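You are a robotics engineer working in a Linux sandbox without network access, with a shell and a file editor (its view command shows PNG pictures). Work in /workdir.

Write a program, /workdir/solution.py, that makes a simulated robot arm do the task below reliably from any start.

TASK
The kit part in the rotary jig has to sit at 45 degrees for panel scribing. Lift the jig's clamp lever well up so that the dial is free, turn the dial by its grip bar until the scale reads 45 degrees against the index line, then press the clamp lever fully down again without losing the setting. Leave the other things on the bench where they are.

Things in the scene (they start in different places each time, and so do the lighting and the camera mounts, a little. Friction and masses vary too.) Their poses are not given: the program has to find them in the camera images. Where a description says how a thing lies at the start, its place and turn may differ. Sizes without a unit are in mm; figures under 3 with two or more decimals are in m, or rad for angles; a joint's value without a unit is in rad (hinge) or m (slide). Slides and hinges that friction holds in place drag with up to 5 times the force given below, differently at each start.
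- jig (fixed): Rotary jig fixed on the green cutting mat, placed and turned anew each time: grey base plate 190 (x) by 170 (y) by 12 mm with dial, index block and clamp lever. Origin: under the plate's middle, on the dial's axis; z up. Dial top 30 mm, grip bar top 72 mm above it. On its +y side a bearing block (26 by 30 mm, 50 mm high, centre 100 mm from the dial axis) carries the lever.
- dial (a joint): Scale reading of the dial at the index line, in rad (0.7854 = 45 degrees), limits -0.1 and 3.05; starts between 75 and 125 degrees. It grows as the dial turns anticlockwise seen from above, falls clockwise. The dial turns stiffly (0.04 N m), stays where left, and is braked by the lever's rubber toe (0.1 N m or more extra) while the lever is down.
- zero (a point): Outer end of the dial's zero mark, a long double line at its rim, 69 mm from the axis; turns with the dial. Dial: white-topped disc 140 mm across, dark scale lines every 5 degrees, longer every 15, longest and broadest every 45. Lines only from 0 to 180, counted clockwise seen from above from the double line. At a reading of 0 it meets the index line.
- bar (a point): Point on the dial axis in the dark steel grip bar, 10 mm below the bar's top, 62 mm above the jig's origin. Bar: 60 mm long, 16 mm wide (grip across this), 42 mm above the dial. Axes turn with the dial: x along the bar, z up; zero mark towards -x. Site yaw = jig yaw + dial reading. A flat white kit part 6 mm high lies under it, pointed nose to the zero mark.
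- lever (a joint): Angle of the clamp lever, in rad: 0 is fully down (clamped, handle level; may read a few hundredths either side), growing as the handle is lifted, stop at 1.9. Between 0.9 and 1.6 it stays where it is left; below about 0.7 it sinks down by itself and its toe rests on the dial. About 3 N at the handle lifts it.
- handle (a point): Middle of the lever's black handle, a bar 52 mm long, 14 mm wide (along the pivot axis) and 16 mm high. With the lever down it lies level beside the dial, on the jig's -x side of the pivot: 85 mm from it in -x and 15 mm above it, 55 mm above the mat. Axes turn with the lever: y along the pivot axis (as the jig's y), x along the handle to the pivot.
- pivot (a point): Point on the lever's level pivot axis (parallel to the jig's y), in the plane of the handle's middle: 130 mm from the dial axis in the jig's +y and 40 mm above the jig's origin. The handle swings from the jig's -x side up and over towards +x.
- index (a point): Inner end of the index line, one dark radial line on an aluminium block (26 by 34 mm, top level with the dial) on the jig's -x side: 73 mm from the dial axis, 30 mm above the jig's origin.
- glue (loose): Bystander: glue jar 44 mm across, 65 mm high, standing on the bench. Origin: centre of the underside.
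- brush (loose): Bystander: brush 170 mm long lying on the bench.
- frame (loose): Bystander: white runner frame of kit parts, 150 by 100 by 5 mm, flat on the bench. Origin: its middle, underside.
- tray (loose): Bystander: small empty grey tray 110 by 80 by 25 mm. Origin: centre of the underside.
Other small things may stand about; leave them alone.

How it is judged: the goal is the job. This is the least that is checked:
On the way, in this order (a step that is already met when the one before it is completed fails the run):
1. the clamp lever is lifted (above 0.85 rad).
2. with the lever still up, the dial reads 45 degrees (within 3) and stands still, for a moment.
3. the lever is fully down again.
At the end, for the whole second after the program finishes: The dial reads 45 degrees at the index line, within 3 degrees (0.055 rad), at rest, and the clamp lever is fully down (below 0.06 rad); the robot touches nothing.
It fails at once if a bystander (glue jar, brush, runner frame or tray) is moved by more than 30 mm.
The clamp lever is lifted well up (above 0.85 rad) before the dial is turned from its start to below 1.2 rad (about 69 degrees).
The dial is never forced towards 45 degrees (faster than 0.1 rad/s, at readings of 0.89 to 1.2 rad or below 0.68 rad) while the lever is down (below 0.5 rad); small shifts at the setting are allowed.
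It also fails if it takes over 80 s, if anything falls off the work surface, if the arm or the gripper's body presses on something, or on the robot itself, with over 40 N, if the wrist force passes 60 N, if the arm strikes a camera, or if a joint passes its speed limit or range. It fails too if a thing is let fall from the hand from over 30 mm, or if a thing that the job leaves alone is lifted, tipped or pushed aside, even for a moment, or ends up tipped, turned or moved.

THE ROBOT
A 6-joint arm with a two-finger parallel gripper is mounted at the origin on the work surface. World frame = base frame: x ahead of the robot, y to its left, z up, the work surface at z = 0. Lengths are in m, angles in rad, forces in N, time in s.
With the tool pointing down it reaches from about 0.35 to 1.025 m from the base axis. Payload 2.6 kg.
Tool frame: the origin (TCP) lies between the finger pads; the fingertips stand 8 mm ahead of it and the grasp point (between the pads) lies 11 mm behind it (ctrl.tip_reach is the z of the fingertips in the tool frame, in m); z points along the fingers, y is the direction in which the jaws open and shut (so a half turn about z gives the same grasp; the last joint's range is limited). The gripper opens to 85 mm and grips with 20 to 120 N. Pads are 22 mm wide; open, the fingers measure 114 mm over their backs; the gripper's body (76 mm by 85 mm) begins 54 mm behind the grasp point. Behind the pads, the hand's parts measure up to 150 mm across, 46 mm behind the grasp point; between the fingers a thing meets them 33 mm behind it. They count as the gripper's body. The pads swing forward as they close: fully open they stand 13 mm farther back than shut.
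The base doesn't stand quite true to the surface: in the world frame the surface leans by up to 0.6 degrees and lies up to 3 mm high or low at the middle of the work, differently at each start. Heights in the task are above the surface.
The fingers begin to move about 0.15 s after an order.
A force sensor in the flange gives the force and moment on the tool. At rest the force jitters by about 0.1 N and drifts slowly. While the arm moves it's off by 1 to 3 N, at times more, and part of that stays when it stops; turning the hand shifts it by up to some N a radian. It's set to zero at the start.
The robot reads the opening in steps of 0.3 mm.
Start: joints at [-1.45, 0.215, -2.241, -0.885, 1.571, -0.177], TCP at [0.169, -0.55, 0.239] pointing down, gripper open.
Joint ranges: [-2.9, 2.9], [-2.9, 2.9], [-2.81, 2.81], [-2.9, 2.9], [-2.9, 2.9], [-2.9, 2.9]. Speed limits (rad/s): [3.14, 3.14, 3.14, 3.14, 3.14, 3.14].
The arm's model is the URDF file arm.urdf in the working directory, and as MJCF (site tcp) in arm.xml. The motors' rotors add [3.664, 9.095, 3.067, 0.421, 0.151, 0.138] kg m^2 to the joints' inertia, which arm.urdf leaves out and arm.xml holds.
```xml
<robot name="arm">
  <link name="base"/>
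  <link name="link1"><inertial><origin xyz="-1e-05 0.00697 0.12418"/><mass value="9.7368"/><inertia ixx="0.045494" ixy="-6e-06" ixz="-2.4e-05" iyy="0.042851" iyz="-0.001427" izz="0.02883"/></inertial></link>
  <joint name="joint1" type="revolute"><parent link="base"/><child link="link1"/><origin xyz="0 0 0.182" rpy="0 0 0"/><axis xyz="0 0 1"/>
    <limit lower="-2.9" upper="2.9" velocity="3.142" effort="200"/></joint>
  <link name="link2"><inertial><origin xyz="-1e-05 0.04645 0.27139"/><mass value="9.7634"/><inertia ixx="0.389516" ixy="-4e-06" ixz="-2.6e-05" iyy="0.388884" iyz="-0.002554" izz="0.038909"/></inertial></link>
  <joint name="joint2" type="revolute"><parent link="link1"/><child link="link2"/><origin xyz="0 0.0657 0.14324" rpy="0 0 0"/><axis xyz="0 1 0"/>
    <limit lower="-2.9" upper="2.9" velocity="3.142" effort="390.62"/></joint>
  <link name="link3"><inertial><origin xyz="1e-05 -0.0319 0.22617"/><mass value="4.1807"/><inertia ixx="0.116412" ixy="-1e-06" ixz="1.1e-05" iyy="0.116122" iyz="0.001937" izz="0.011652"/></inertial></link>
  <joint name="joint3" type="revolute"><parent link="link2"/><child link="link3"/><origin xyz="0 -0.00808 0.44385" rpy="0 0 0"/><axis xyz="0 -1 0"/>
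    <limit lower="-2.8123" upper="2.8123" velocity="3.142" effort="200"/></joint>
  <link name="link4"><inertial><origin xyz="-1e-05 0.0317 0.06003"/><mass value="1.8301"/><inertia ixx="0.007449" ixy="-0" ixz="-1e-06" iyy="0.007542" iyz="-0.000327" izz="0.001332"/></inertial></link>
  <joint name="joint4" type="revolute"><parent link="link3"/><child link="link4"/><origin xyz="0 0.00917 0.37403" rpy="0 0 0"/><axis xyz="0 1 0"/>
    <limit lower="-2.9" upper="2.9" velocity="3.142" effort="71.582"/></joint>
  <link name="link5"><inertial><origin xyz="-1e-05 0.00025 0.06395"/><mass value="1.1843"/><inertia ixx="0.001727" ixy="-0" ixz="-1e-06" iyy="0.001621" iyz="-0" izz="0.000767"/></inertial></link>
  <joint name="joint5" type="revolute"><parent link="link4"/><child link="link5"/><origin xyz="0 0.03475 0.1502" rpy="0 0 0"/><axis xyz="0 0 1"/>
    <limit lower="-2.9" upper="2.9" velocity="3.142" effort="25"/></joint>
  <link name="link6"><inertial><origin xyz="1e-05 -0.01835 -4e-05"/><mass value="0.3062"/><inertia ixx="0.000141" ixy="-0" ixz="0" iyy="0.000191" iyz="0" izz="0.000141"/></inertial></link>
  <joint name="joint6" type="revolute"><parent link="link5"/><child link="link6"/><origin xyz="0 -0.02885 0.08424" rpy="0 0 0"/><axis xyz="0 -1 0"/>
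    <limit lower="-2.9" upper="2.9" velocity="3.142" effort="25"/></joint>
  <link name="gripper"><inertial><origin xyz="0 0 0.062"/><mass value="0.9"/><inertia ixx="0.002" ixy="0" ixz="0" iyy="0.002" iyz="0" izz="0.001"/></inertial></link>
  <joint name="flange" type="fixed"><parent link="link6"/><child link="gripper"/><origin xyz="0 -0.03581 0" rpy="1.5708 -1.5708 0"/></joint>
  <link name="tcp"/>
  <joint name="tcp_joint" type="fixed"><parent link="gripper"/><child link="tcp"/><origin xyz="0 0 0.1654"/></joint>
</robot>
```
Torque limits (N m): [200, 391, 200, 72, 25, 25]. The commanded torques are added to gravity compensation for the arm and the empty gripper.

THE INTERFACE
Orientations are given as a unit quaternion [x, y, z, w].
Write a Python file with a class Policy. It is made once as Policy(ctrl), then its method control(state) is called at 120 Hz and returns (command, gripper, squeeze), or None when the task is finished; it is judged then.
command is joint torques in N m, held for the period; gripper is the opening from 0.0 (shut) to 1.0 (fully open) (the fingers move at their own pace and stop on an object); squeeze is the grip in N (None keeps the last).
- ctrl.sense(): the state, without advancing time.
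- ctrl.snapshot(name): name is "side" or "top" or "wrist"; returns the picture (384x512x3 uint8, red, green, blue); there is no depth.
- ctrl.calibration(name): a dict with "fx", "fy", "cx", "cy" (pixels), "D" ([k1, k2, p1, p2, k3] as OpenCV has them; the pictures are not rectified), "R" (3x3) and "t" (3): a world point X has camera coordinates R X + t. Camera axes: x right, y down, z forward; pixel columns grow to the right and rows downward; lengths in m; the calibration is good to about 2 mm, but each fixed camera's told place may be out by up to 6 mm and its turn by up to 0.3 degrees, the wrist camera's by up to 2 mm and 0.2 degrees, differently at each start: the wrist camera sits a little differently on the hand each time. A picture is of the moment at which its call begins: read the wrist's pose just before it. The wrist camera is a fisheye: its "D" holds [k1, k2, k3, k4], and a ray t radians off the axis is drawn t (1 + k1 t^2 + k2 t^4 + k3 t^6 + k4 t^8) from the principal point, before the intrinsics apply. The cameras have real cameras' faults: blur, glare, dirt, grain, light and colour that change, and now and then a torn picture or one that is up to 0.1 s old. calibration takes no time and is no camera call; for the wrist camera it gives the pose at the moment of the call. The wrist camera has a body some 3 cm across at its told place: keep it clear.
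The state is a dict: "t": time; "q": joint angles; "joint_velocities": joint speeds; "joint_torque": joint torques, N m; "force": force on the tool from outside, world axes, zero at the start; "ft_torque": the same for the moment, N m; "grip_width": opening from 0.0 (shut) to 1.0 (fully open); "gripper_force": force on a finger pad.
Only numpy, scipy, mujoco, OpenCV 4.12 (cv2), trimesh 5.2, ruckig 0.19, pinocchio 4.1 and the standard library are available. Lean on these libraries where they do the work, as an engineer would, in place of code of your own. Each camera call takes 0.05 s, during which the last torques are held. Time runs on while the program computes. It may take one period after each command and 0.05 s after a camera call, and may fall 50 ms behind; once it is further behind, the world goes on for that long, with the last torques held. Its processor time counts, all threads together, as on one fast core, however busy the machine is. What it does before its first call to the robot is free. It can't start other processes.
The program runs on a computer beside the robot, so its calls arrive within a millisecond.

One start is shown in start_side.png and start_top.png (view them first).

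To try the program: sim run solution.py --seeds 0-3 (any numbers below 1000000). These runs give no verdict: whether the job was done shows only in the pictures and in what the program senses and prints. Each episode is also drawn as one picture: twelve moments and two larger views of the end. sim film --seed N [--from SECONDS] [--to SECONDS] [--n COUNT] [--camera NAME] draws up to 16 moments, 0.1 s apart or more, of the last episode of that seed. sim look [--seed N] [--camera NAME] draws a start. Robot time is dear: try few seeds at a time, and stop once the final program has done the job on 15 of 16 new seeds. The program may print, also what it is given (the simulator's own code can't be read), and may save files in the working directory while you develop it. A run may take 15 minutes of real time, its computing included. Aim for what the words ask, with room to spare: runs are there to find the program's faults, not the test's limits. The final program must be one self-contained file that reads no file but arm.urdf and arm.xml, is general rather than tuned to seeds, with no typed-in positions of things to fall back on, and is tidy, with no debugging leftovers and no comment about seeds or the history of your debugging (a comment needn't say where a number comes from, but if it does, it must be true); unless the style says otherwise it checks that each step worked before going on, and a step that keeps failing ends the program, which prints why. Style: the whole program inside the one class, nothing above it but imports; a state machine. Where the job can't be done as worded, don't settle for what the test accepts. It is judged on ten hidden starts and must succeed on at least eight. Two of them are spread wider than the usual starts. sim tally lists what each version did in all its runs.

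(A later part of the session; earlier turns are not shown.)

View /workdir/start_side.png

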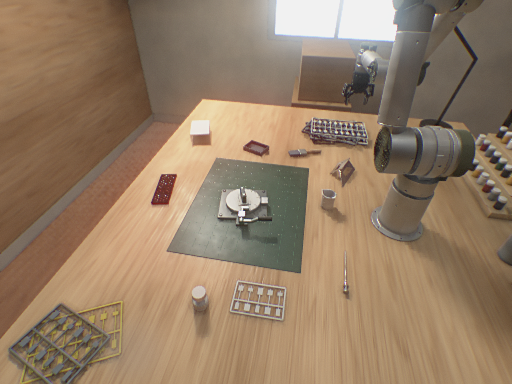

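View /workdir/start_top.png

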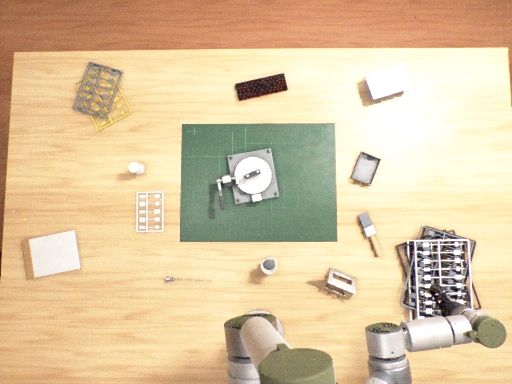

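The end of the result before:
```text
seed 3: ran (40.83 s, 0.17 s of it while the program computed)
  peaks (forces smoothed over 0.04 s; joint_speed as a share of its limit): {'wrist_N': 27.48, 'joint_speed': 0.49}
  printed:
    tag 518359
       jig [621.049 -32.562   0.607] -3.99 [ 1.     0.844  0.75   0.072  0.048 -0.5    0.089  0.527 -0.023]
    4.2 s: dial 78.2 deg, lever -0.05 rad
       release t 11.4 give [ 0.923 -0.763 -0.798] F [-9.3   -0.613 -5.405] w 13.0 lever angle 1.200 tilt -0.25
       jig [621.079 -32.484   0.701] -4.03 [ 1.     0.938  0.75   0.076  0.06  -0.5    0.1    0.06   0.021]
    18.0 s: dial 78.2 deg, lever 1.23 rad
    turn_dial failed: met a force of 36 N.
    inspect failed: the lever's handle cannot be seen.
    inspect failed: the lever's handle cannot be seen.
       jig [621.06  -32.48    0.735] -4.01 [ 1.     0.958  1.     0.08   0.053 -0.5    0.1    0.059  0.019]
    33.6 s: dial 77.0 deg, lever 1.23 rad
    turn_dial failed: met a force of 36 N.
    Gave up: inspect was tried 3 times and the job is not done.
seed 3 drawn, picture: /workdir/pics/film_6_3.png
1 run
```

View /workdir/pics/film_6_3.png

```bash
cd /workdir; cat > lg.py <<'E'
import pickle,sys,numpy as np,cv2
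np.set_printoptions(precision=1,suppress=True,linewidth=200,floatmode='fixed')
V,L,ev=pickle.load(open('d/r_%s.pkl'%sys.argv[1],'rb'))
a,b,n=float(sys.argv[2]),float(sys.argv[3]),int(sys.argv[4])
for r,e in list(zip(L,ev))[::n]:
    if a<r[0]<b: print('%.2f'%r[0],e[:6],'e',(r[13:19]-r[1:7])*1e3,'F',r[31:34],'T',r[34:37]*10,'give',r[37:40]*1e3,'w %.1f %.0f'%(r[40]*85,r[41]))
W=[v[0]['picture'] for v in V[1:]][:6];W+=[W[0]*0]*(6-len(W))
cv2.imwrite('m.png',np.vstack([np.hstack(W[:3]),np.hstack(W[3:])])[...,::-1])
E
python lg.py 518359 0 24 18
```

View /workdir/m.png

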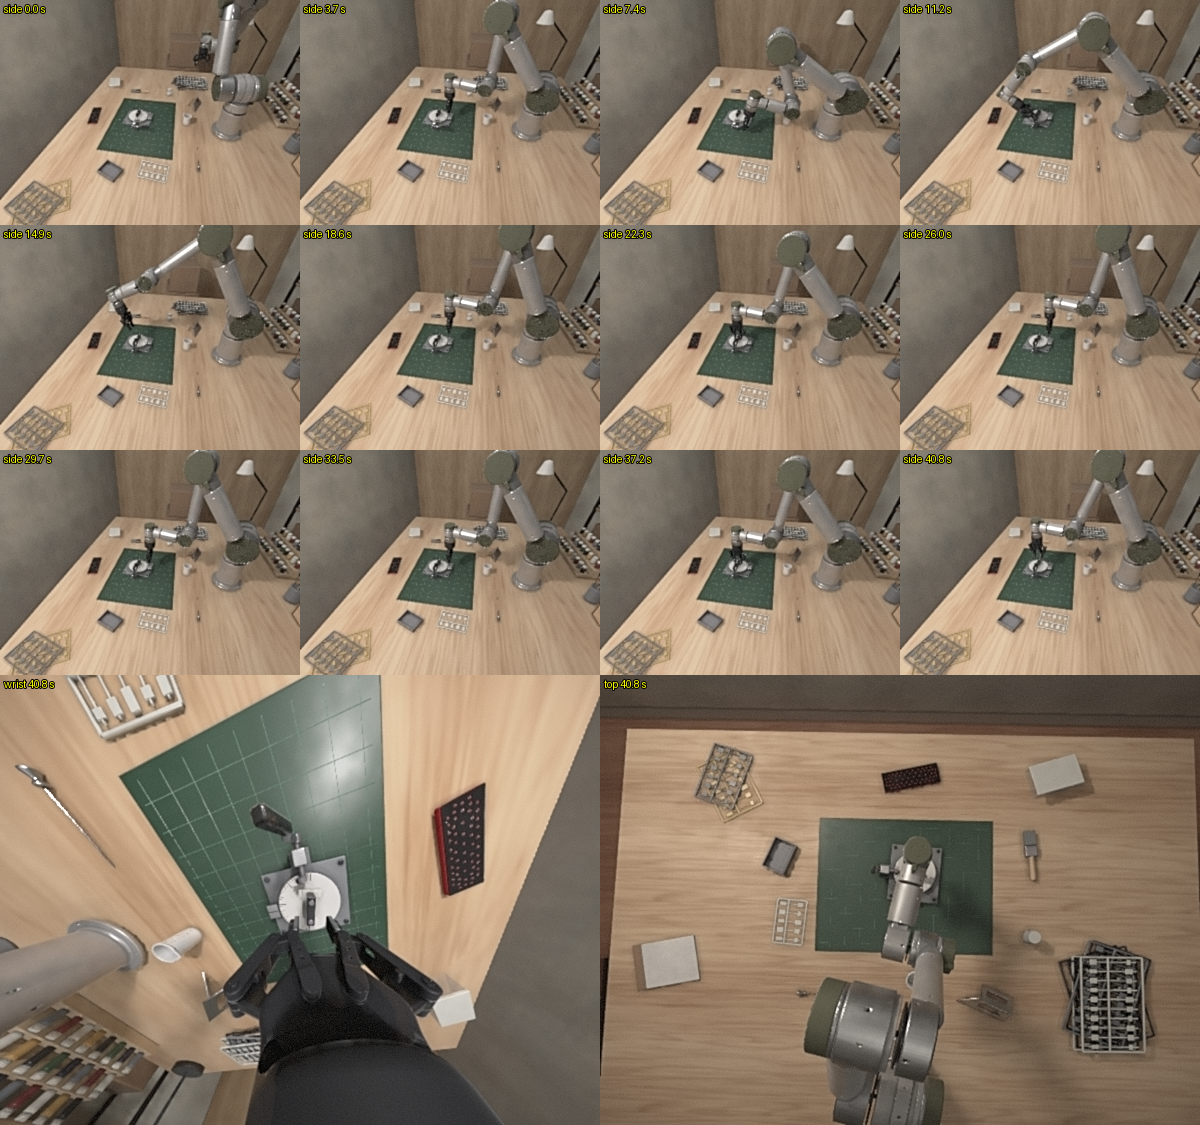

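```text
0.15 find_j e [ 0.1 -0.1  0.1 -0.1  0.0 -0.0] F [-0.4 -0.0 -0.4] T [ 0.0  0.1 -0.0] give [0.0 0.0 0.0] w 85.2 0
0.30 find_j e [-0.0  0.0 -0.0  0.0  0.0 -0.0] F [-0.4  0.1 -0.4] T [0.1 0.1 0.0] give [0.0 0.0 0.0] w 85.2 0
0.67 find_j e [ 0.8 -0.0 -0.2 -0.2  0.2 -0.0] F [-0.7 -0.1 -0.0] T [-0.2  0.8 -0.0] give [0.0 0.0 0.0] w 85.2 0
0.82 find_j e [ 0.1  0.5 -0.1 -0.6  0.3 -0.3] F [-1.5 -0.4 -0.9] T [-0.4  1.1  0.0] give [0.0 0.0 0.0] w 85.2 0
0.97 find_j e [-0.0  0.1 -0.1 -0.2  0.3 -0.7] F [-1.6 -0.9 -0.6] T [-0.7  1.1 -0.0] give [0.0 0.0 0.0] w 85.2 0
1.12 find_j e [-0.2 -0.0 -0.0 -0.1  0.2  0.1] F [-0.1 -1.4 -1.3] T [-0.9  0.5  0.0] give [0.0 0.0 0.0] w 85.2 0
1.27 find_j e [-0.2 -0.0  0.0 -0.0 -0.0  0.1] F [ 0.2 -0.9  0.0] T [-0.4 -0.3 -0.1] give [0.0 0.0 0.0] w 85.2 0
1.42 find_j e [-0.0  0.0  0.0  0.0 -0.1  0.0] F [ 0.6 -0.9 -0.2] T [-0.1 -0.4 -0.1] give [0.0 0.0 0.0] w 85.2 0
1.57 find_j e [-0.1  0.1 -0.0  0.0 -0.1 -0.0] F [-0.0 -1.7 -0.4] T [-0.1 -0.4 -0.1] give [0.0 0.0 0.0] w 85.2 0
1.72 find_j e [-0.7  0.1  0.2  0.0 -0.5 -0.0] F [1.2 1.4 0.7] T [ 1.4 -0.4 -0.0] give [0.0 0.0 0.0] w 85.2 0
1.87 find_j e [-0.2  0.0  0.1  0.0 -0.4 -0.2] F [-0.3  0.7 -0.5] T [ 1.4 -0.1  0.0] give [0.0 0.0 0.0] w 85.2 0
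2.02 find_j e [-0.1  0.0  0.1 -0.1 -0.4 -0.8] F [-1.0  1.8 -0.3] T [ 1.3  0.3 -0.0] give [0.0 0.0 0.0] w 85.2 0
2.17 find_j e [ 0.7  0.2 -0.3 -0.2 -0.1 -0.9] F [-1.2 -0.3 -0.4] T [ 0.2  0.2 -0.1] give [0.0 0.0 0.0] w 85.2 0
2.32 inspec e [ 0.7  0.5 -0.2  0.1 -0.0 -0.9] F [0.2 0.1 1.1] T [ 0.2  0.4 -0.0] give [0.0 0.0 0.0] w 85.2 0
2.47 inspec e [ 0.7  0.1 -0.1  0.0  0.0 -0.9] F [0.0 0.3 1.6] T [ 0.2  0.2 -0.0] give [0.0 0.0 0.0] w 68.3 0
2.62 inspec e [ 0.9 -0.7  0.2  0.2 -0.0 -0.9] F [ 0.2  0.5 -0.3] T [ 0.2  0.2 -0.1] give [0.0 0.0 0.0] w 46.4 0
2.77 inspec e [ 0.3 -0.6  0.3  0.3 -0.0 -0.9] F [ 0.2  0.5 -0.6] T [ 0.2  0.4 -0.1] give [0.0 0.0 0.0] w 41.9 0
2.92 inspec e [ 0.1 -0.2  0.3  0.0 -0.0 -0.8] F [-0.1  0.4 -0.8] T [ 0.2  0.4 -0.0] give [0.0 0.0 0.0] w 41.9 0
3.07 inspec e [-0.1  0.9 -0.2 -0.2  0.0  0.1] F [0.1 0.3 0.6] T [0.2 0.3 0.1] give [0.0 0.0 0.0] w 41.9 0
3.22 inspec e [-0.2  0.2  0.2 -0.3 -0.0  0.1] F [0.1 0.2 1.3] T [ 0.3  0.3 -0.0] give [0.0 0.0 0.0] w 41.9 0
3.37 inspec e [-0.0 -0.6  0.1 -0.0 -0.0  0.1] F [-0.1  0.1  0.0] T [ 0.3  0.3 -0.0] give [0.0 0.0 0.0] w 41.9 0
3.52 inspec e [ 0.1 -0.7  0.7  0.3 -0.0  0.1] F [-0.1  0.5 -0.3] T [ 0.2  0.4 -0.1] give [0.0 0.0 0.0] w 41.9 0
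3.67 inspec e [ 0.0  0.3  0.5  0.1 -0.0  0.1] F [-0.2  0.4 -0.0] T [ 0.3  0.3 -0.1] give [0.0 0.0 0.0] w 41.9 0
3.82 inspec e [-0.0  0.6  0.5  0.1 -0.0  0.1] F [-0.0  0.6  0.3] T [ 0.3  0.3 -0.0] give [0.0 0.0 0.0] w 41.9 0
3.97 inspec e [-0.0  0.0 -0.0 -0.0 -0.0 -0.0] F [-0.1  0.8  0.3] T [ 0.3  0.2 -0.0] give [0.0 0.0 0.0] w 41.9 0
4.27 lift_l e [ 0.0 -0.1 -0.0  0.0  0.0 -0.0] F [-0.0  0.9  0.3] T [ 0.3  0.3 -0.0] give [0.0 0.0 0.0] w 41.9 0
4.42 lift_l e [ 0.2 -0.5 -0.4  0.7  0.0  0.0] F [ 0.1  0.5 -0.7] T [ 0.3  0.1 -0.0] give [0.0 0.0 0.0] w 41.9 0
4.57 lift_l e [ 0.1  0.4 -0.1  0.2  0.0  0.0] F [ 0.0  0.9 -0.4] T [0.2 0.3 0.1] give [0.0 0.0 0.0] w 41.9 0
4.72 lift_l e [-0.1  0.6  0.4 -0.2 -0.0  0.0] F [0.1 0.9 0.3] T [ 0.2  0.4 -0.0] give [0.0 0.0 0.0] w 41.9 0
4.87 lift_l e [-0.1 -0.2  0.4 -0.1  0.0  0.0] F [0.0 0.9 0.3] T [ 0.3  0.2 -0.0] give [0.0 0.0 0.0] w 41.9 0
5.02 lift_l e [ 0.5 -0.1  0.3 -1.0  0.1  0.6] F [-0.3 -0.4 -0.5] T [-0.0  0.5 -0.0] give [0.0 0.0 0.0] w 41.9 0
5.17 lift_l e [ 0.2  0.2 -0.4 -1.2 -1.0  0.3] F [ 0.1 -1.4 -0.3] T [-0.2  0.6 -0.1] give [0.0 0.0 0.0] w 41.9 0
5.32 lift_l e [ 0.0  0.2 -0.3 -0.4 -0.5  0.1] F [ 0.7 -1.8  0.2] T [-0.2  0.6 -0.1] give [0.0 0.0 0.0] w 41.9 0
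5.47 lift_l e [-0.4 -0.0 -0.1  0.1 -0.3 -0.0] F [ 0.4 -0.6  0.2] T [ 0.4  1.0 -0.2] give [0.0 0.0 0.0] w 41.9 0
5.62 lift_l e [-0.5 -0.1  0.1  0.5 -0.1 -0.2] F [0.4 0.1 0.1] T [0.9 1.7 0.1] give [0.0 0.0 0.0] w 41.9 0
5.77 lift_l e [-0.1 -0.0  0.0  0.3  0.0 -0.1] F [-0.0  0.3  0.6] T [0.9 2.3 0.1] give [0.0 0.0 0.0] w 41.9 0
5.92 lift_l e [-0.0 -0.1  0.1  0.1 -0.1 -0.0] F [-0.7  0.4 -0.2] T [ 0.9  2.6 -0.0] give [0.0 0.0 0.0] w 41.9 0
6.07 lift_l e [ 0.6  0.3 -0.2 -0.3 -0.2  0.2] F [ 0.1 -0.5  0.2] T [ 0.4  2.2 -0.0] give [0.0 0.0 0.0] w 41.9 0
6.22 lift_l e [ 0.3  0.4  0.5 -0.2 -0.2  0.2] F [-0.2 -0.6  1.2] T [ 0.3  2.3 -0.1] give [0.0 0.0 0.0] w 41.9 0
6.37 lift_l e [ 0.5 -0.5  0.1  0.2 -0.2  0.2] F [-0.0  0.1  0.0] T [ 0.4  2.3 -0.1] give [0.0 0.0 0.0] w 41.9 0
6.52 lift_l e [ 0.5  0.5  0.2  0.3 -0.2  0.2] F [-0.0 -0.3  0.6] T [ 0.4  2.3 -0.0] give [0.0 0.0 0.0] w 41.9 0
6.67 lift_l e [ 0.3  0.5  0.3 -0.3 -0.2  0.1] F [-0.1  0.1  1.2] T [ 0.4  2.3 -0.1] give [0.0 0.0 0.0] w 41.9 0
6.82 lift_l e [ 0.1 -0.6 -0.0 -0.2 -0.1 -0.3] F [-0.1 -0.3  0.2] T [ 0.3  2.5 -0.0] give [0.0 0.0 0.0] w 41.9 0
6.97 lift_l e [-0.4 -0.2 -0.0 -0.0  0.0 -0.8] F [-0.0  0.0  0.3] T [ 0.4  2.5 -0.1] give [0.0 0.0 0.0] w 41.9 0
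7.12 lift_l e [-1.0 -0.1 -0.1 -0.0  0.2 -1.3] F [ 0.3 -0.3  0.2] T [ 0.3  2.4 -0.1] give [0.0 0.0 0.0] w 41.9 0
7.27 lift_l e [-1.1 -0.0 -0.0 -0.0  0.3 -0.9] F [ 0.0 -0.3  0.3] T [ 0.4  2.3 -0.1] give [0.0 0.0 0.0] w 41.9 0
7.42 lift_l e [-0.7 -0.6 -0.2 -0.0  0.4 -0.6] F [ 0.0 -0.1 -0.6] T [ 0.3  2.4 -0.0] give [0.0 0.0 0.0] w 41.9 0
7.57 lift_l e [-0.9  0.6  0.1  0.1  0.4 -0.7] F [-0.1 -0.3 -0.0] T [ 0.4  2.4 -0.0] give [0.0 0.0 0.0] w 41.9 0
7.72 lift_l e [-0.9  0.6  0.1  0.1  0.4 -0.7] F [-0.2 -0.3  0.2] T [0.4 2.3 0.0] give [0.0 0.0 0.0] w 41.9 0
7.87 lift_l e [-0.4  0.6  0.1  0.1  0.4 -0.7] F [0.1 0.0 0.0] T [ 0.4  2.4 -0.0] give [0.0 0.0 0.0] w 41.9 0
8.02 lift_l e [-0.3  0.6  0.1  0.1  0.4 -0.7] F [ 0.1  0.2 -0.1] T [ 0.4  2.4 -0.1] give [0.0 0.0 0.0] w 35.0 0
8.17 lift_l e [-0.0  0.6  0.2  0.2  1.3 -0.7] F [-1.6 -0.8  0.9] T [-2.1  7.6 -0.9] give [-0.0 -0.0  0.0] w 13.0 45
8.32 lift_l e [0.1 0.6 0.1 0.0 0.8 0.2] F [-1.9 -1.3  1.1] T [-0.7  4.9 -0.9] give [-0.1 -0.1  0.0] w 13.0 45
8.47 lift_l e [ 0.1  0.5 -0.2 -0.2  0.7  0.1] F [-2.0 -1.0  1.3] T [-0.3  5.0 -0.8] give [-0.1 -0.1  0.1] w 13.0 45
8.62 lift_l e [ 0.0  0.4 -0.4 -0.4  0.8  0.0] F [-2.0 -0.9  1.1] T [-0.3  4.9 -0.9] give [-0.2 -0.1  0.1] w 13.0 45
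8.77 lift_l e [-0.1  0.2 -0.8 -0.4  0.8 -0.1] F [-2.1 -1.0  2.1] T [-0.4  4.8 -0.9] give [-0.3 -0.2  0.2] w 13.0 45
8.92 lift_l e [-0.1  0.0 -1.0 -0.5  0.8 -0.1] F [-1.3 -0.8  1.6] T [-0.2  3.4 -0.8] give [-0.4 -0.2  0.3] w 13.0 45
9.07 lift_l e [ 0.9 -3.2 -1.2  2.9 -1.6  0.8] F [1.4 0.3 0.4] T [ 0.3 -5.2 -0.5] give [-0.4 -0.2  0.3] w 13.0 45
9.22 lift_l e [ 1.0 -1.4  0.5  2.0 -1.7  1.9] F [ 9.4  1.0 -3.2] T [  2.0 -17.9  -0.6] give [ 0.1 -0.2  0.2] w 13.0 44
9.37 lift_l e [ 0.5 -0.4  1.3  0.2 -0.3  1.3] F [ 3.1 -0.0 -0.6] T [ 0.5 -9.4 -0.8] give [ 0.6 -0.2  0.1] w 13.0 45
9.52 lift_l e [ 0.3 -0.1  1.1 -0.8  0.2  0.7] F [ 0.6 -1.0  0.9] T [-0.5 -4.2 -0.5] give [ 0.6 -0.2  0.0] w 13.0 45
9.67 lift_l e [ 0.2 -0.1  0.9 -0.9  0.4  0.4] F [-2.1 -1.3  1.1] T [-1.5  0.2 -0.1] give [ 0.6 -0.2  0.1] w 13.0 45
9.82 lift_l e [ 0.1 -0.1  0.5 -0.9  0.4  0.3] F [-2.3 -1.5 -0.4] T [-2.1  1.0  0.5] give [ 0.5 -0.3  0.1] w 13.0 45
9.97 lift_l e [ 0.1 -0.1  0.3 -0.8  0.3  0.2] F [-2.3 -2.0 -2.2] T [-2.4  0.4  0.8] give [ 0.5 -0.3  0.1] w 13.0 44
10.12 lift_l e [ 0.1 -0.2  0.2 -0.6  0.2  0.1] F [-2.4 -1.7 -3.9] T [-2.7 -0.5  1.5] give [ 0.5 -0.4  0.1] w 13.0 44
10.27 lift_l e [ 0.0  0.2  0.3 -0.6  0.0  0.1] F [-1.1 -2.3 -7.3] T [-2.3 -4.3  1.7] give [ 0.6 -0.5  0.0] w 13.0 44
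10.42 lift_l e [-0.0  0.2  0.3 -0.8 -0.2  0.1] F [-4.6 -1.3 -5.2] T [-1.6  0.8  2.0] give [ 0.7 -0.6 -0.1] w 13.0 44
10.57 lift_l e [-0.0  0.1  0.2 -0.6 -0.2  0.1] F [-5.3 -0.8 -4.7] T [-1.0  1.1  2.1] give [ 0.7 -0.6 -0.1] w 13.0 44
10.72 lift_l e [-0.0  0.0  0.2 -0.4 -0.3  0.1] F [-5.6 -0.8 -5.7] T [-0.3  0.1  1.9] give [ 0.7 -0.7 -0.2] w 13.0 44
10.87 lift_l e [-0.1 -0.0  0.2 -0.4 -0.3  0.1] F [-6.5 -0.2 -5.5] T [0.2 0.0 1.8] give [ 0.8 -0.7 -0.3] w 13.0 43
11.02 lift_l e [-0.0 -0.2 -0.2 -0.7 -0.4  0.1] F [-7.3  0.1 -4.6] T [1.2 1.3 1.2] give [ 0.8 -0.7 -0.4] w 13.0 43
11.17 lift_l e [-0.2 -0.1 -0.2 -0.6 -0.0  0.1] F [-8.2  0.2 -5.2] T [1.7 0.6 0.9] give [ 0.8 -0.8 -0.5] w 13.0 43
11.32 lift_l e [-0.4  0.0 -0.2 -0.5  0.6 -0.2] F [-9.2 -0.3 -4.8] T [1.6 2.3 1.6] give [ 0.8 -0.8 -0.7] w 13.0 43
11.47 lift_l e [-0.6  0.3 -0.2 -0.3  0.8 -0.3] F [-8.5 -0.6 -4.5] T [1.0 1.8 2.0] give [ 0.7 -0.8 -0.9] w 13.0 43
11.62 lift_l e [-0.5  0.2 -1.2 -0.1  0.4 -0.4] F [-5.7 -0.0  0.9] T [2.2 6.4 0.9] give [ 0.1 -0.8 -1.1] w 13.0 44
11.77 lift_l e [-0.3 -0.2 -1.2  0.0  0.1 -0.4] F [-3.5  0.4  3.5] T [ 2.8  6.9 -0.0] give [-0.1 -0.8 -0.9] w 13.0 45
11.92 lift_l e [-0.2 -0.3 -1.0  0.9  0.5 -0.7] F [-2.1  0.5  0.6] T [-0.6 -6.8  0.3] give [-0.1 -0.8 -0.9] w 15.8 0
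12.07 lift_l e [ 0.1 -0.3 -1.6  1.2  0.4 -0.8] F [0.2 0.1 0.5] T [-0.4 -6.6 -0.0] give [-0.1 -0.8 -0.9] w 37.8 0
12.22 lift_l e [ 0.3 -0.3 -0.9  1.2  0.5 -0.8] F [0.1 0.1 0.5] T [-0.4 -6.6 -0.1] give [-0.1 -0.8 -0.9] w 41.9 0
12.37 lift_l e [ 0.1 -0.3 -0.5  1.2  0.4 -0.8] F [0.4 0.1 0.5] T [-0.3 -6.6 -0.0] give [-0.1 -0.8 -0.9] w 41.9 0
12.52 lift_l e [ 0.1  0.0  1.2  1.3  0.4 -0.8] F [0.4 0.1 0.3] T [-0.2 -6.8 -0.1] give [-0.1 -0.8 -0.9] w 41.9 0
12.67 lift_l e [0.6 1.3 2.2 1.0 0.0 1.0] F [-0.5  0.2  0.1] T [-0.3 -6.5 -0.0] give [-0.1 -0.8 -0.9] w 41.9 0
12.82 lift_l e [-0.2  0.1  1.1 -0.1 -1.0  1.2] F [-0.2  0.4 -0.1] T [-0.1 -6.7 -0.4] give [-0.1 -0.8 -0.9] w 41.9 0
12.97 lift_l e [ 1.1 -0.3 -0.1 -0.4 -1.5  0.7] F [ 1.6 -0.3  0.7] T [-0.4 -6.8  0.2] give [-0.1 -0.8 -0.9] w 41.9 0
13.12 lift_l e [-0.1  1.0 -0.2  0.1 -1.9  0.5] F [0.4 0.2 1.1] T [-0.4 -6.3 -0.0] give [-0.1 -0.8 -0.9] w 41.9 0
13.27 lift_l e [-0.1 -0.9  0.6  0.5 -1.9  0.5] F [ 0.1  0.0 -0.8] T [-0.3 -7.2 -0.1] give [-0.1 -0.8 -0.9] w 41.9 0
13.42 lift_l e [ 0.1 -0.2  0.0  0.2 -1.9  0.5] F [ 0.3 -0.3 -0.1] T [-0.3 -6.9  0.0] give [-0.1 -0.8 -0.9] w 41.9 0
13.57 lift_l e [-0.0  0.7 -0.5  0.0 -1.9  0.5] F [ 0.0 -0.0 -0.1] T [-0.3 -6.4  0.0] give [-0.1 -0.8 -0.9] w 41.9 0
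13.72 lift_l e [-0.0 -0.4  0.1 -0.3 -0.8  0.5] F [ 0.0 -0.1  0.3] T [-0.3 -6.5  0.0] give [-0.1 -0.8 -0.9] w 41.9 0
13.87 lift_l e [-0.1 -0.7  0.5 -0.1 -0.3  0.5] F [ 0.2 -0.1  0.3] T [-0.3 -6.7 -0.1] give [-0.1 -0.8 -0.9] w 41.9 0
14.02 lift_l e [-0.3  0.8 -1.8 -0.8  1.4 -0.7] F [0.2 0.9 1.2] T [ 0.0 -6.3 -0.3] give [-0.1 -0.8 -0.9] w 41.9 0
14.17 lift_l e [ 0.3 -1.2  0.2 -0.8  1.7 -0.8] F [-0.6  0.8 -0.6] T [-0.3 -7.1 -0.1] give [-0.1 -0.8 -0.9] w 41.9 0
14.32 lift_l e [ 0.2 -0.4 -0.1 -0.1  0.8 -0.3] F [0.8 1.1 1.1] T [-0.2 -6.3 -0.3] give [-0.1 -0.8 -0.9] w 41.9 0
14.47 lift_l e [-0.6  2.8 -1.6  0.9  0.2 -0.1] F [0.9 1.3 2.4] T [-0.1 -5.0 -0.3] give [-0.1 -0.8 -0.9] w 41.9 0
14.62 lift_l e [ 0.8 -1.5  1.3 -0.8  0.2 -0.0] F [-0.5 -0.6 -2.6] T [-1.1 -5.7  0.3] give [-0.1 -0.8 -0.9] w 41.9 0
14.77 lift_l e [ 0.6 -2.6  1.9 -0.7  0.2 -0.0] F [-0.0  0.9 -0.6] T [-0.9 -5.0  0.1] give [-0.1 -0.8 -0.9] w 41.9 0
14.92 lift_l e [-2.0  3.9 -2.8  2.2 -0.4  0.0] F [2.0 1.0 4.9] T [ 0.7 -3.6 -0.5] give [-0.1 -0.8 -0.9] w 41.9 0
15.07 lift_l e [-0.6  2.5 -1.8  0.6 -0.1  0.0] F [-0.1 -0.9 -0.3] T [-0.3 -3.0 -0.1] give [-0.1 -0.8 -0.9] w 41.9 0
15.22 lift_l e [ 2.4 -4.6  3.5 -3.1  0.5 -0.0] F [-2.5 -1.3 -6.1] T [-1.9 -1.5  0.5] give [-0.1 -0.8 -0.9] w 41.9 0
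15.37 lift_l e [ 1.8 -3.5  2.7 -1.6  0.5 -0.0] F [ 0.2 -0.3 -1.7] T [-1.5 -0.8  0.3] give [-0.1 -0.8 -0.9] w 41.9 0
15.52 lift_l e [-0.2  2.3 -1.3  2.5  0.0  0.0] F [2.3 0.3 5.3] T [-0.3 -1.2  0.1] give [-0.1 -0.8 -0.9] w 41.9 0
15.67 lift_l e [-0.9  3.8 -2.9  3.1 -0.2  0.0] F [2.4 0.7 5.5] T [ 0.1 -1.4  0.1] give [-0.1 -0.8 -0.9] w 41.9 0
15.82 lift_l e [-0.5  1.8 -1.4  1.2 -0.4 -0.0] F [-0.2  0.2  1.1] T [ 0.1 -0.3 -0.1] give [-0.1 -0.8 -0.9] w 41.9 0
15.97 inspec e [ 0.0 -1.1  0.2 -0.6 -0.6 -0.2] F [ 0.4 -0.2  0.7] T [ 0.3 -0.2 -0.1] give [-0.1 -0.8 -0.9] w 41.9 0
16.12 inspec e [-0.1  0.8 -0.3 -0.5 -0.6 -0.2] F [-0.3  0.1  1.7] T [ 0.2  0.4 -0.1] give [-0.1 -0.8 -0.9] w 41.9 0
16.27 inspec e [-0.1  0.1 -0.1 -0.3 -0.6 -0.2] F [0.4 0.0 2.6] T [0.2 0.2 0.0] give [-0.1 -0.8 -0.9] w 41.9 0
16.42 inspec e [ 0.2 -0.6  0.1  0.1 -0.6 -0.2] F [-0.6 -0.4  1.4] T [ 0.2  0.3 -0.0] give [-0.1 -0.8 -0.9] w 41.9 0
16.57 inspec e [ 0.2 -0.4  0.2  0.2 -0.6 -0.2] F [ 0.3 -0.1  0.5] T [ 0.2  0.4 -0.0] give [-0.1 -0.8 -0.9] w 41.9 0
16.72 inspec e [ 0.2  0.1  0.2 -0.1 -0.6 -0.2] F [ 0.2 -0.3  0.8] T [ 0.2  0.3 -0.1] give [-0.1 -0.8 -0.9] w 41.9 0
16.87 inspec e [-0.0  0.8 -0.4 -0.5 -0.6 -0.2] F [ 0.1 -0.0  1.6] T [0.2 0.3 0.0] give [-0.1 -0.8 -0.9] w 41.9 0
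17.02 inspec e [-0.2  0.1  0.2 -0.2 -0.6 -0.2] F [0.5 0.1 2.5] T [ 0.2  0.2 -0.1] give [-0.1 -0.8 -0.9] w 41.9 0
17.17 inspec e [ 0.1 -0.5 -0.0  0.1  0.1 -0.2] F [0.6 0.4 0.8] T [ 0.2  0.2 -0.1] give [-0.1 -0.8 -0.9] w 41.9 0
17.32 inspec e [ 0.2 -0.5  0.6  0.3  0.2 -0.2] F [ 0.3 -0.1  0.3] T [ 0.3  0.4 -0.1] give [-0.1 -0.8 -0.9] w 41.9 0
17.47 inspec e [ 0.0  0.4  0.5  0.0  0.2 -0.2] F [0.0 0.2 1.3] T [0.3 0.2 0.0] give [-0.1 -0.8 -0.9] w 41.9 0
17.62 inspec e [ 0.1  0.6  0.5  0.1  0.2 -0.2] F [0.3 0.1 1.5] T [0.3 0.3 0.0] give [-0.1 -0.8 -0.9] w 41.9 0
17.77 inspec e [-0.0 -0.0 -0.0  0.0 -0.0  0.0] F [0.4 0.2 1.5] T [0.2 0.2 0.1] give [-0.1 -0.8 -0.9] w 41.9 0
18.12 turn_d e [ 0.0 -0.3 -0.0  0.3  0.0 -0.0] F [0.3 0.1 1.5] T [ 0.2  0.3 -0.0] give [-0.1 -0.8 -0.9] w 41.9 0
18.27 turn_d e [ 0.1 -0.3 -0.4  0.7  0.0 -0.0] F [0.9 0.2 0.5] T [ 0.2  0.1 -0.0] give [-0.1 -0.8 -0.9] w 41.9 0
18.43 turn_d e [ 0.1  0.6 -0.1  0.3  0.0  0.0] F [ 0.1 -0.1  1.0] T [0.2 0.2 0.0] give [-0.1 -0.8 -0.9] w 41.9 0
18.57 turn_d e [-0.1  0.7  0.2 -0.1  0.0  0.0] F [0.7 0.3 1.7] T [ 0.1  0.2 -0.0] give [-0.1 -0.8 -0.9] w 41.9 0
18.73 turn_d e [-0.0 -0.3  0.5  0.1  0.0 -0.0] F [0.3 0.4 1.0] T [ 0.3  0.3 -0.1] give [-0.1 -0.8 -0.9] w 41.9 0
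18.88 turn_d e [ 0.1 -0.4  0.3  0.4 -0.0 -0.6] F [-0.4  0.2 -0.3] T [ 0.4  0.5 -0.1] give [-0.1 -0.8 -0.9] w 41.9 0
19.02 turn_d e [-0.1  0.5 -0.0 -0.2 -0.0 -0.3] F [-0.4 -0.2  0.3] T [ 0.4  0.4 -0.1] give [-0.1 -0.8 -0.9] w 41.9 0
19.18 turn_d e [-0.1  0.2 -0.0 -0.0  0.0 -0.1] F [-0.5 -0.6  0.1] T [ 0.4  0.4 -0.1] give [-0.1 -0.8 -0.9] w 41.9 0
19.32 turn_d e [-0.1  0.1 -0.1 -0.0  0.0  0.1] F [-0.4 -0.8  0.2] T [0.2 0.4 0.0] give [-0.1 -0.8 -0.9] w 41.9 0
19.48 turn_d e [-0.0  0.1 -0.0 -0.0  0.1  0.2] F [-0.7 -0.9  0.0] T [0.1 0.4 0.0] give [-0.1 -0.8 -0.9] w 41.9 0
19.62 turn_d e [-0.0  0.0 -0.0 -0.0  0.1  0.1] F [-0.8 -0.8  0.4] T [ 0.2  0.4 -0.0] give [-0.1 -0.8 -0.9] w 41.9 0
19.77 turn_d e [ 0.0 -0.0  0.0 -0.0  0.2  0.0] F [-0.6 -1.8  0.8] T [-0.0  0.4  0.0] give [-0.1 -0.8 -0.9] w 41.9 0
19.93 turn_d e [-0.0 -0.0 -0.0 -0.0  0.2  0.1] F [-1.5 -1.4  0.6] T [0.1 0.4 0.1] give [-0.1 -0.8 -0.9] w 41.9 0
20.07 turn_d e [-0.0  0.0 -0.1 -0.0  0.2  0.2] F [-0.8 -1.2 -0.0] T [0.2 0.2 0.0] give [-0.1 -0.8 -0.9] w 41.9 0
20.23 turn_d e [-0.0  0.0 -0.0  0.0  0.2  0.1] F [-1.1 -1.3  0.1] T [0.1 0.1 0.2] give [-0.1 -0.8 -0.9] w 41.9 0
20.38 turn_d e [-0.0  0.1 -0.0 -0.0  0.2 -0.0] F [-1.1 -1.2  0.2] T [0.1 0.2 0.2] give [-0.1 -0.8 -0.9] w 41.9 0
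20.52 turn_d e [ 0.2  0.4  0.2 -0.0  0.2 -0.3] F [-1.1 -1.2  0.2] T [0.1 0.4 0.1] give [-0.1 -0.8 -0.9] w 41.9 0
20.68 turn_d e [ 0.3 -0.7 -0.4 -1.3  0.2 -0.3] F [-1.0 -1.7  0.3] T [0.1 0.4 0.1] give [-0.1 -0.8 -0.9] w 41.9 0
20.82 turn_d e [ 0.3  0.0 -0.9 -0.6  0.3 -0.3] F [-0.8 -1.5  0.3] T [0.1 0.4 0.1] give [-0.1 -0.8 -0.9] w 41.9 0
20.98 turn_d e [ 0.1  0.4 -1.1 -0.5  0.2 -0.3] F [-0.2 -1.4  1.3] T [0.1 0.0 0.2] give [-0.1 -0.8 -0.9] w 41.9 0
21.12 turn_d e [ 0.3 -0.5  0.5 -0.0  0.3 -0.3] F [-0.8 -1.4  0.4] T [0.0 0.4 0.1] give [-0.1 -0.8 -0.9] w 41.9 0
21.27 turn_d e [ 0.2 -0.2  0.1 -0.0  0.2 -0.3] F [-0.5 -1.3  0.4] T [0.0 0.4 0.0] give [-0.1 -0.8 -0.9] w 41.9 0
21.43 turn_d e [ 0.2  0.0  0.7  0.3  0.2 -0.3] F [-0.5 -1.4  1.0] T [0.1 0.3 0.1] give [-0.1 -0.8 -0.9] w 41.9 0
21.57 turn_d e [ 0.2  0.2  0.3  0.2  0.3 -0.3] F [-0.9 -1.4  1.1] T [0.0 0.3 0.0] give [-0.1 -0.8 -0.9] w 41.9 0
21.73 turn_d e [ 0.3 -0.5  0.3  0.1  0.3 -0.3] F [-0.3 -1.5  0.7] T [0.1 0.4 0.1] give [-0.1 -0.8 -0.9] w 41.9 0
21.88 turn_d e [ 0.2  0.7  0.1  0.2  0.2 -0.3] F [-0.4 -1.4  0.9] T [0.1 0.2 0.0] give [-0.1 -0.8 -0.9] w 41.9 0
22.02 turn_d e [ 0.2  0.6  0.2  0.2  0.2 -0.3] F [-0.6 -1.3  0.8] T [0.1 0.3 0.1] give [-0.1 -0.8 -0.9] w 41.9 0
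22.18 turn_d e [ 0.0  0.6  0.2  0.1  0.2 -0.3] F [ 0.0 -0.1 -0.1] T [-0.0  0.3  0.1] give [0.0 0.0 0.0] w 41.9 0
22.32 turn_d e [ 0.0  0.7  0.2  0.1  0.3 -0.3] F [0.1 0.0 0.0] T [0.1 0.3 0.0] give [0.0 0.0 0.0] w 36.1 0
22.48 recove e [-0.2  0.5  0.8  0.9  0.6 -0.3] F [-17.7   4.4  16.9] T [ 1.7  8.0 -1.7] give [-0.2  0.0  0.2] w 15.5 39
22.62 recove e [ 0.0 -0.0 -0.0 -0.2 -0.1  0.0] F [-17.9   2.9  15.1] T [ 4.7 25.6  0.4] give [-0.2  0.0  0.2] w 15.8 17
22.77 recove e [-0.1 -0.0 -0.0  0.0  0.0  0.0] F [ 0.3  0.3 -0.3] T [0.4 0.1 0.1] give [-0.2  0.0  0.2] w 37.1 0
22.93 recove e [-0.0 -0.0  0.0 -0.0 -0.0  0.0] F [ 0.2  0.1 -0.3] T [0.2 0.3 0.1] give [-0.2  0.0  0.2] w 41.9 0
23.07 recove e [-0.0  0.0 -0.0  0.0 -0.0 -0.0] F [ 0.3  0.1 -0.5] T [0.0 0.2 0.1] give [-0.2  0.0  0.2] w 41.9 0
23.23 recove e [-0.0  0.0 -0.0  0.0  0.0 -0.0] F [ 0.4  0.0 -0.5] T [0.0 0.3 0.0] give [-0.2  0.0  0.2] w 41.9 0
23.38 recove e [ 0.1 -0.9 -0.1  0.7  0.0  0.0] F [ 0.4 -0.2 -1.1] T [0.0 0.4 0.1] give [-0.2  0.0  0.2] w 41.9 0
23.52 recove e [ 0.0 -0.2 -0.1  0.5  0.0  0.0] F [ 0.0  0.0 -1.6] T [0.0 0.2 0.1] give [-0.2  0.0  0.2] w 41.9 0
23.68 recove e [-0.0  0.6 -0.1  0.2  0.0  0.0] F [ 0.0 -0.0 -0.3] T [0.1 0.2 0.2] give [-0.2  0.0  0.2] w 41.9 0
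23.82 recove e [-0.2  0.8  0.3  0.1 -0.0  0.0] F [0.2 0.2 0.5] T [0.1 0.2 0.2] give [-0.2  0.0  0.2] w 41.9 0
23.98 recove e [-0.0  0.1  0.5  0.2  0.0  0.0] F [ 0.0 -0.0  0.0] T [-0.1  0.2  0.1] give [-0.2  0.0  0.2] w 41.9 0
```

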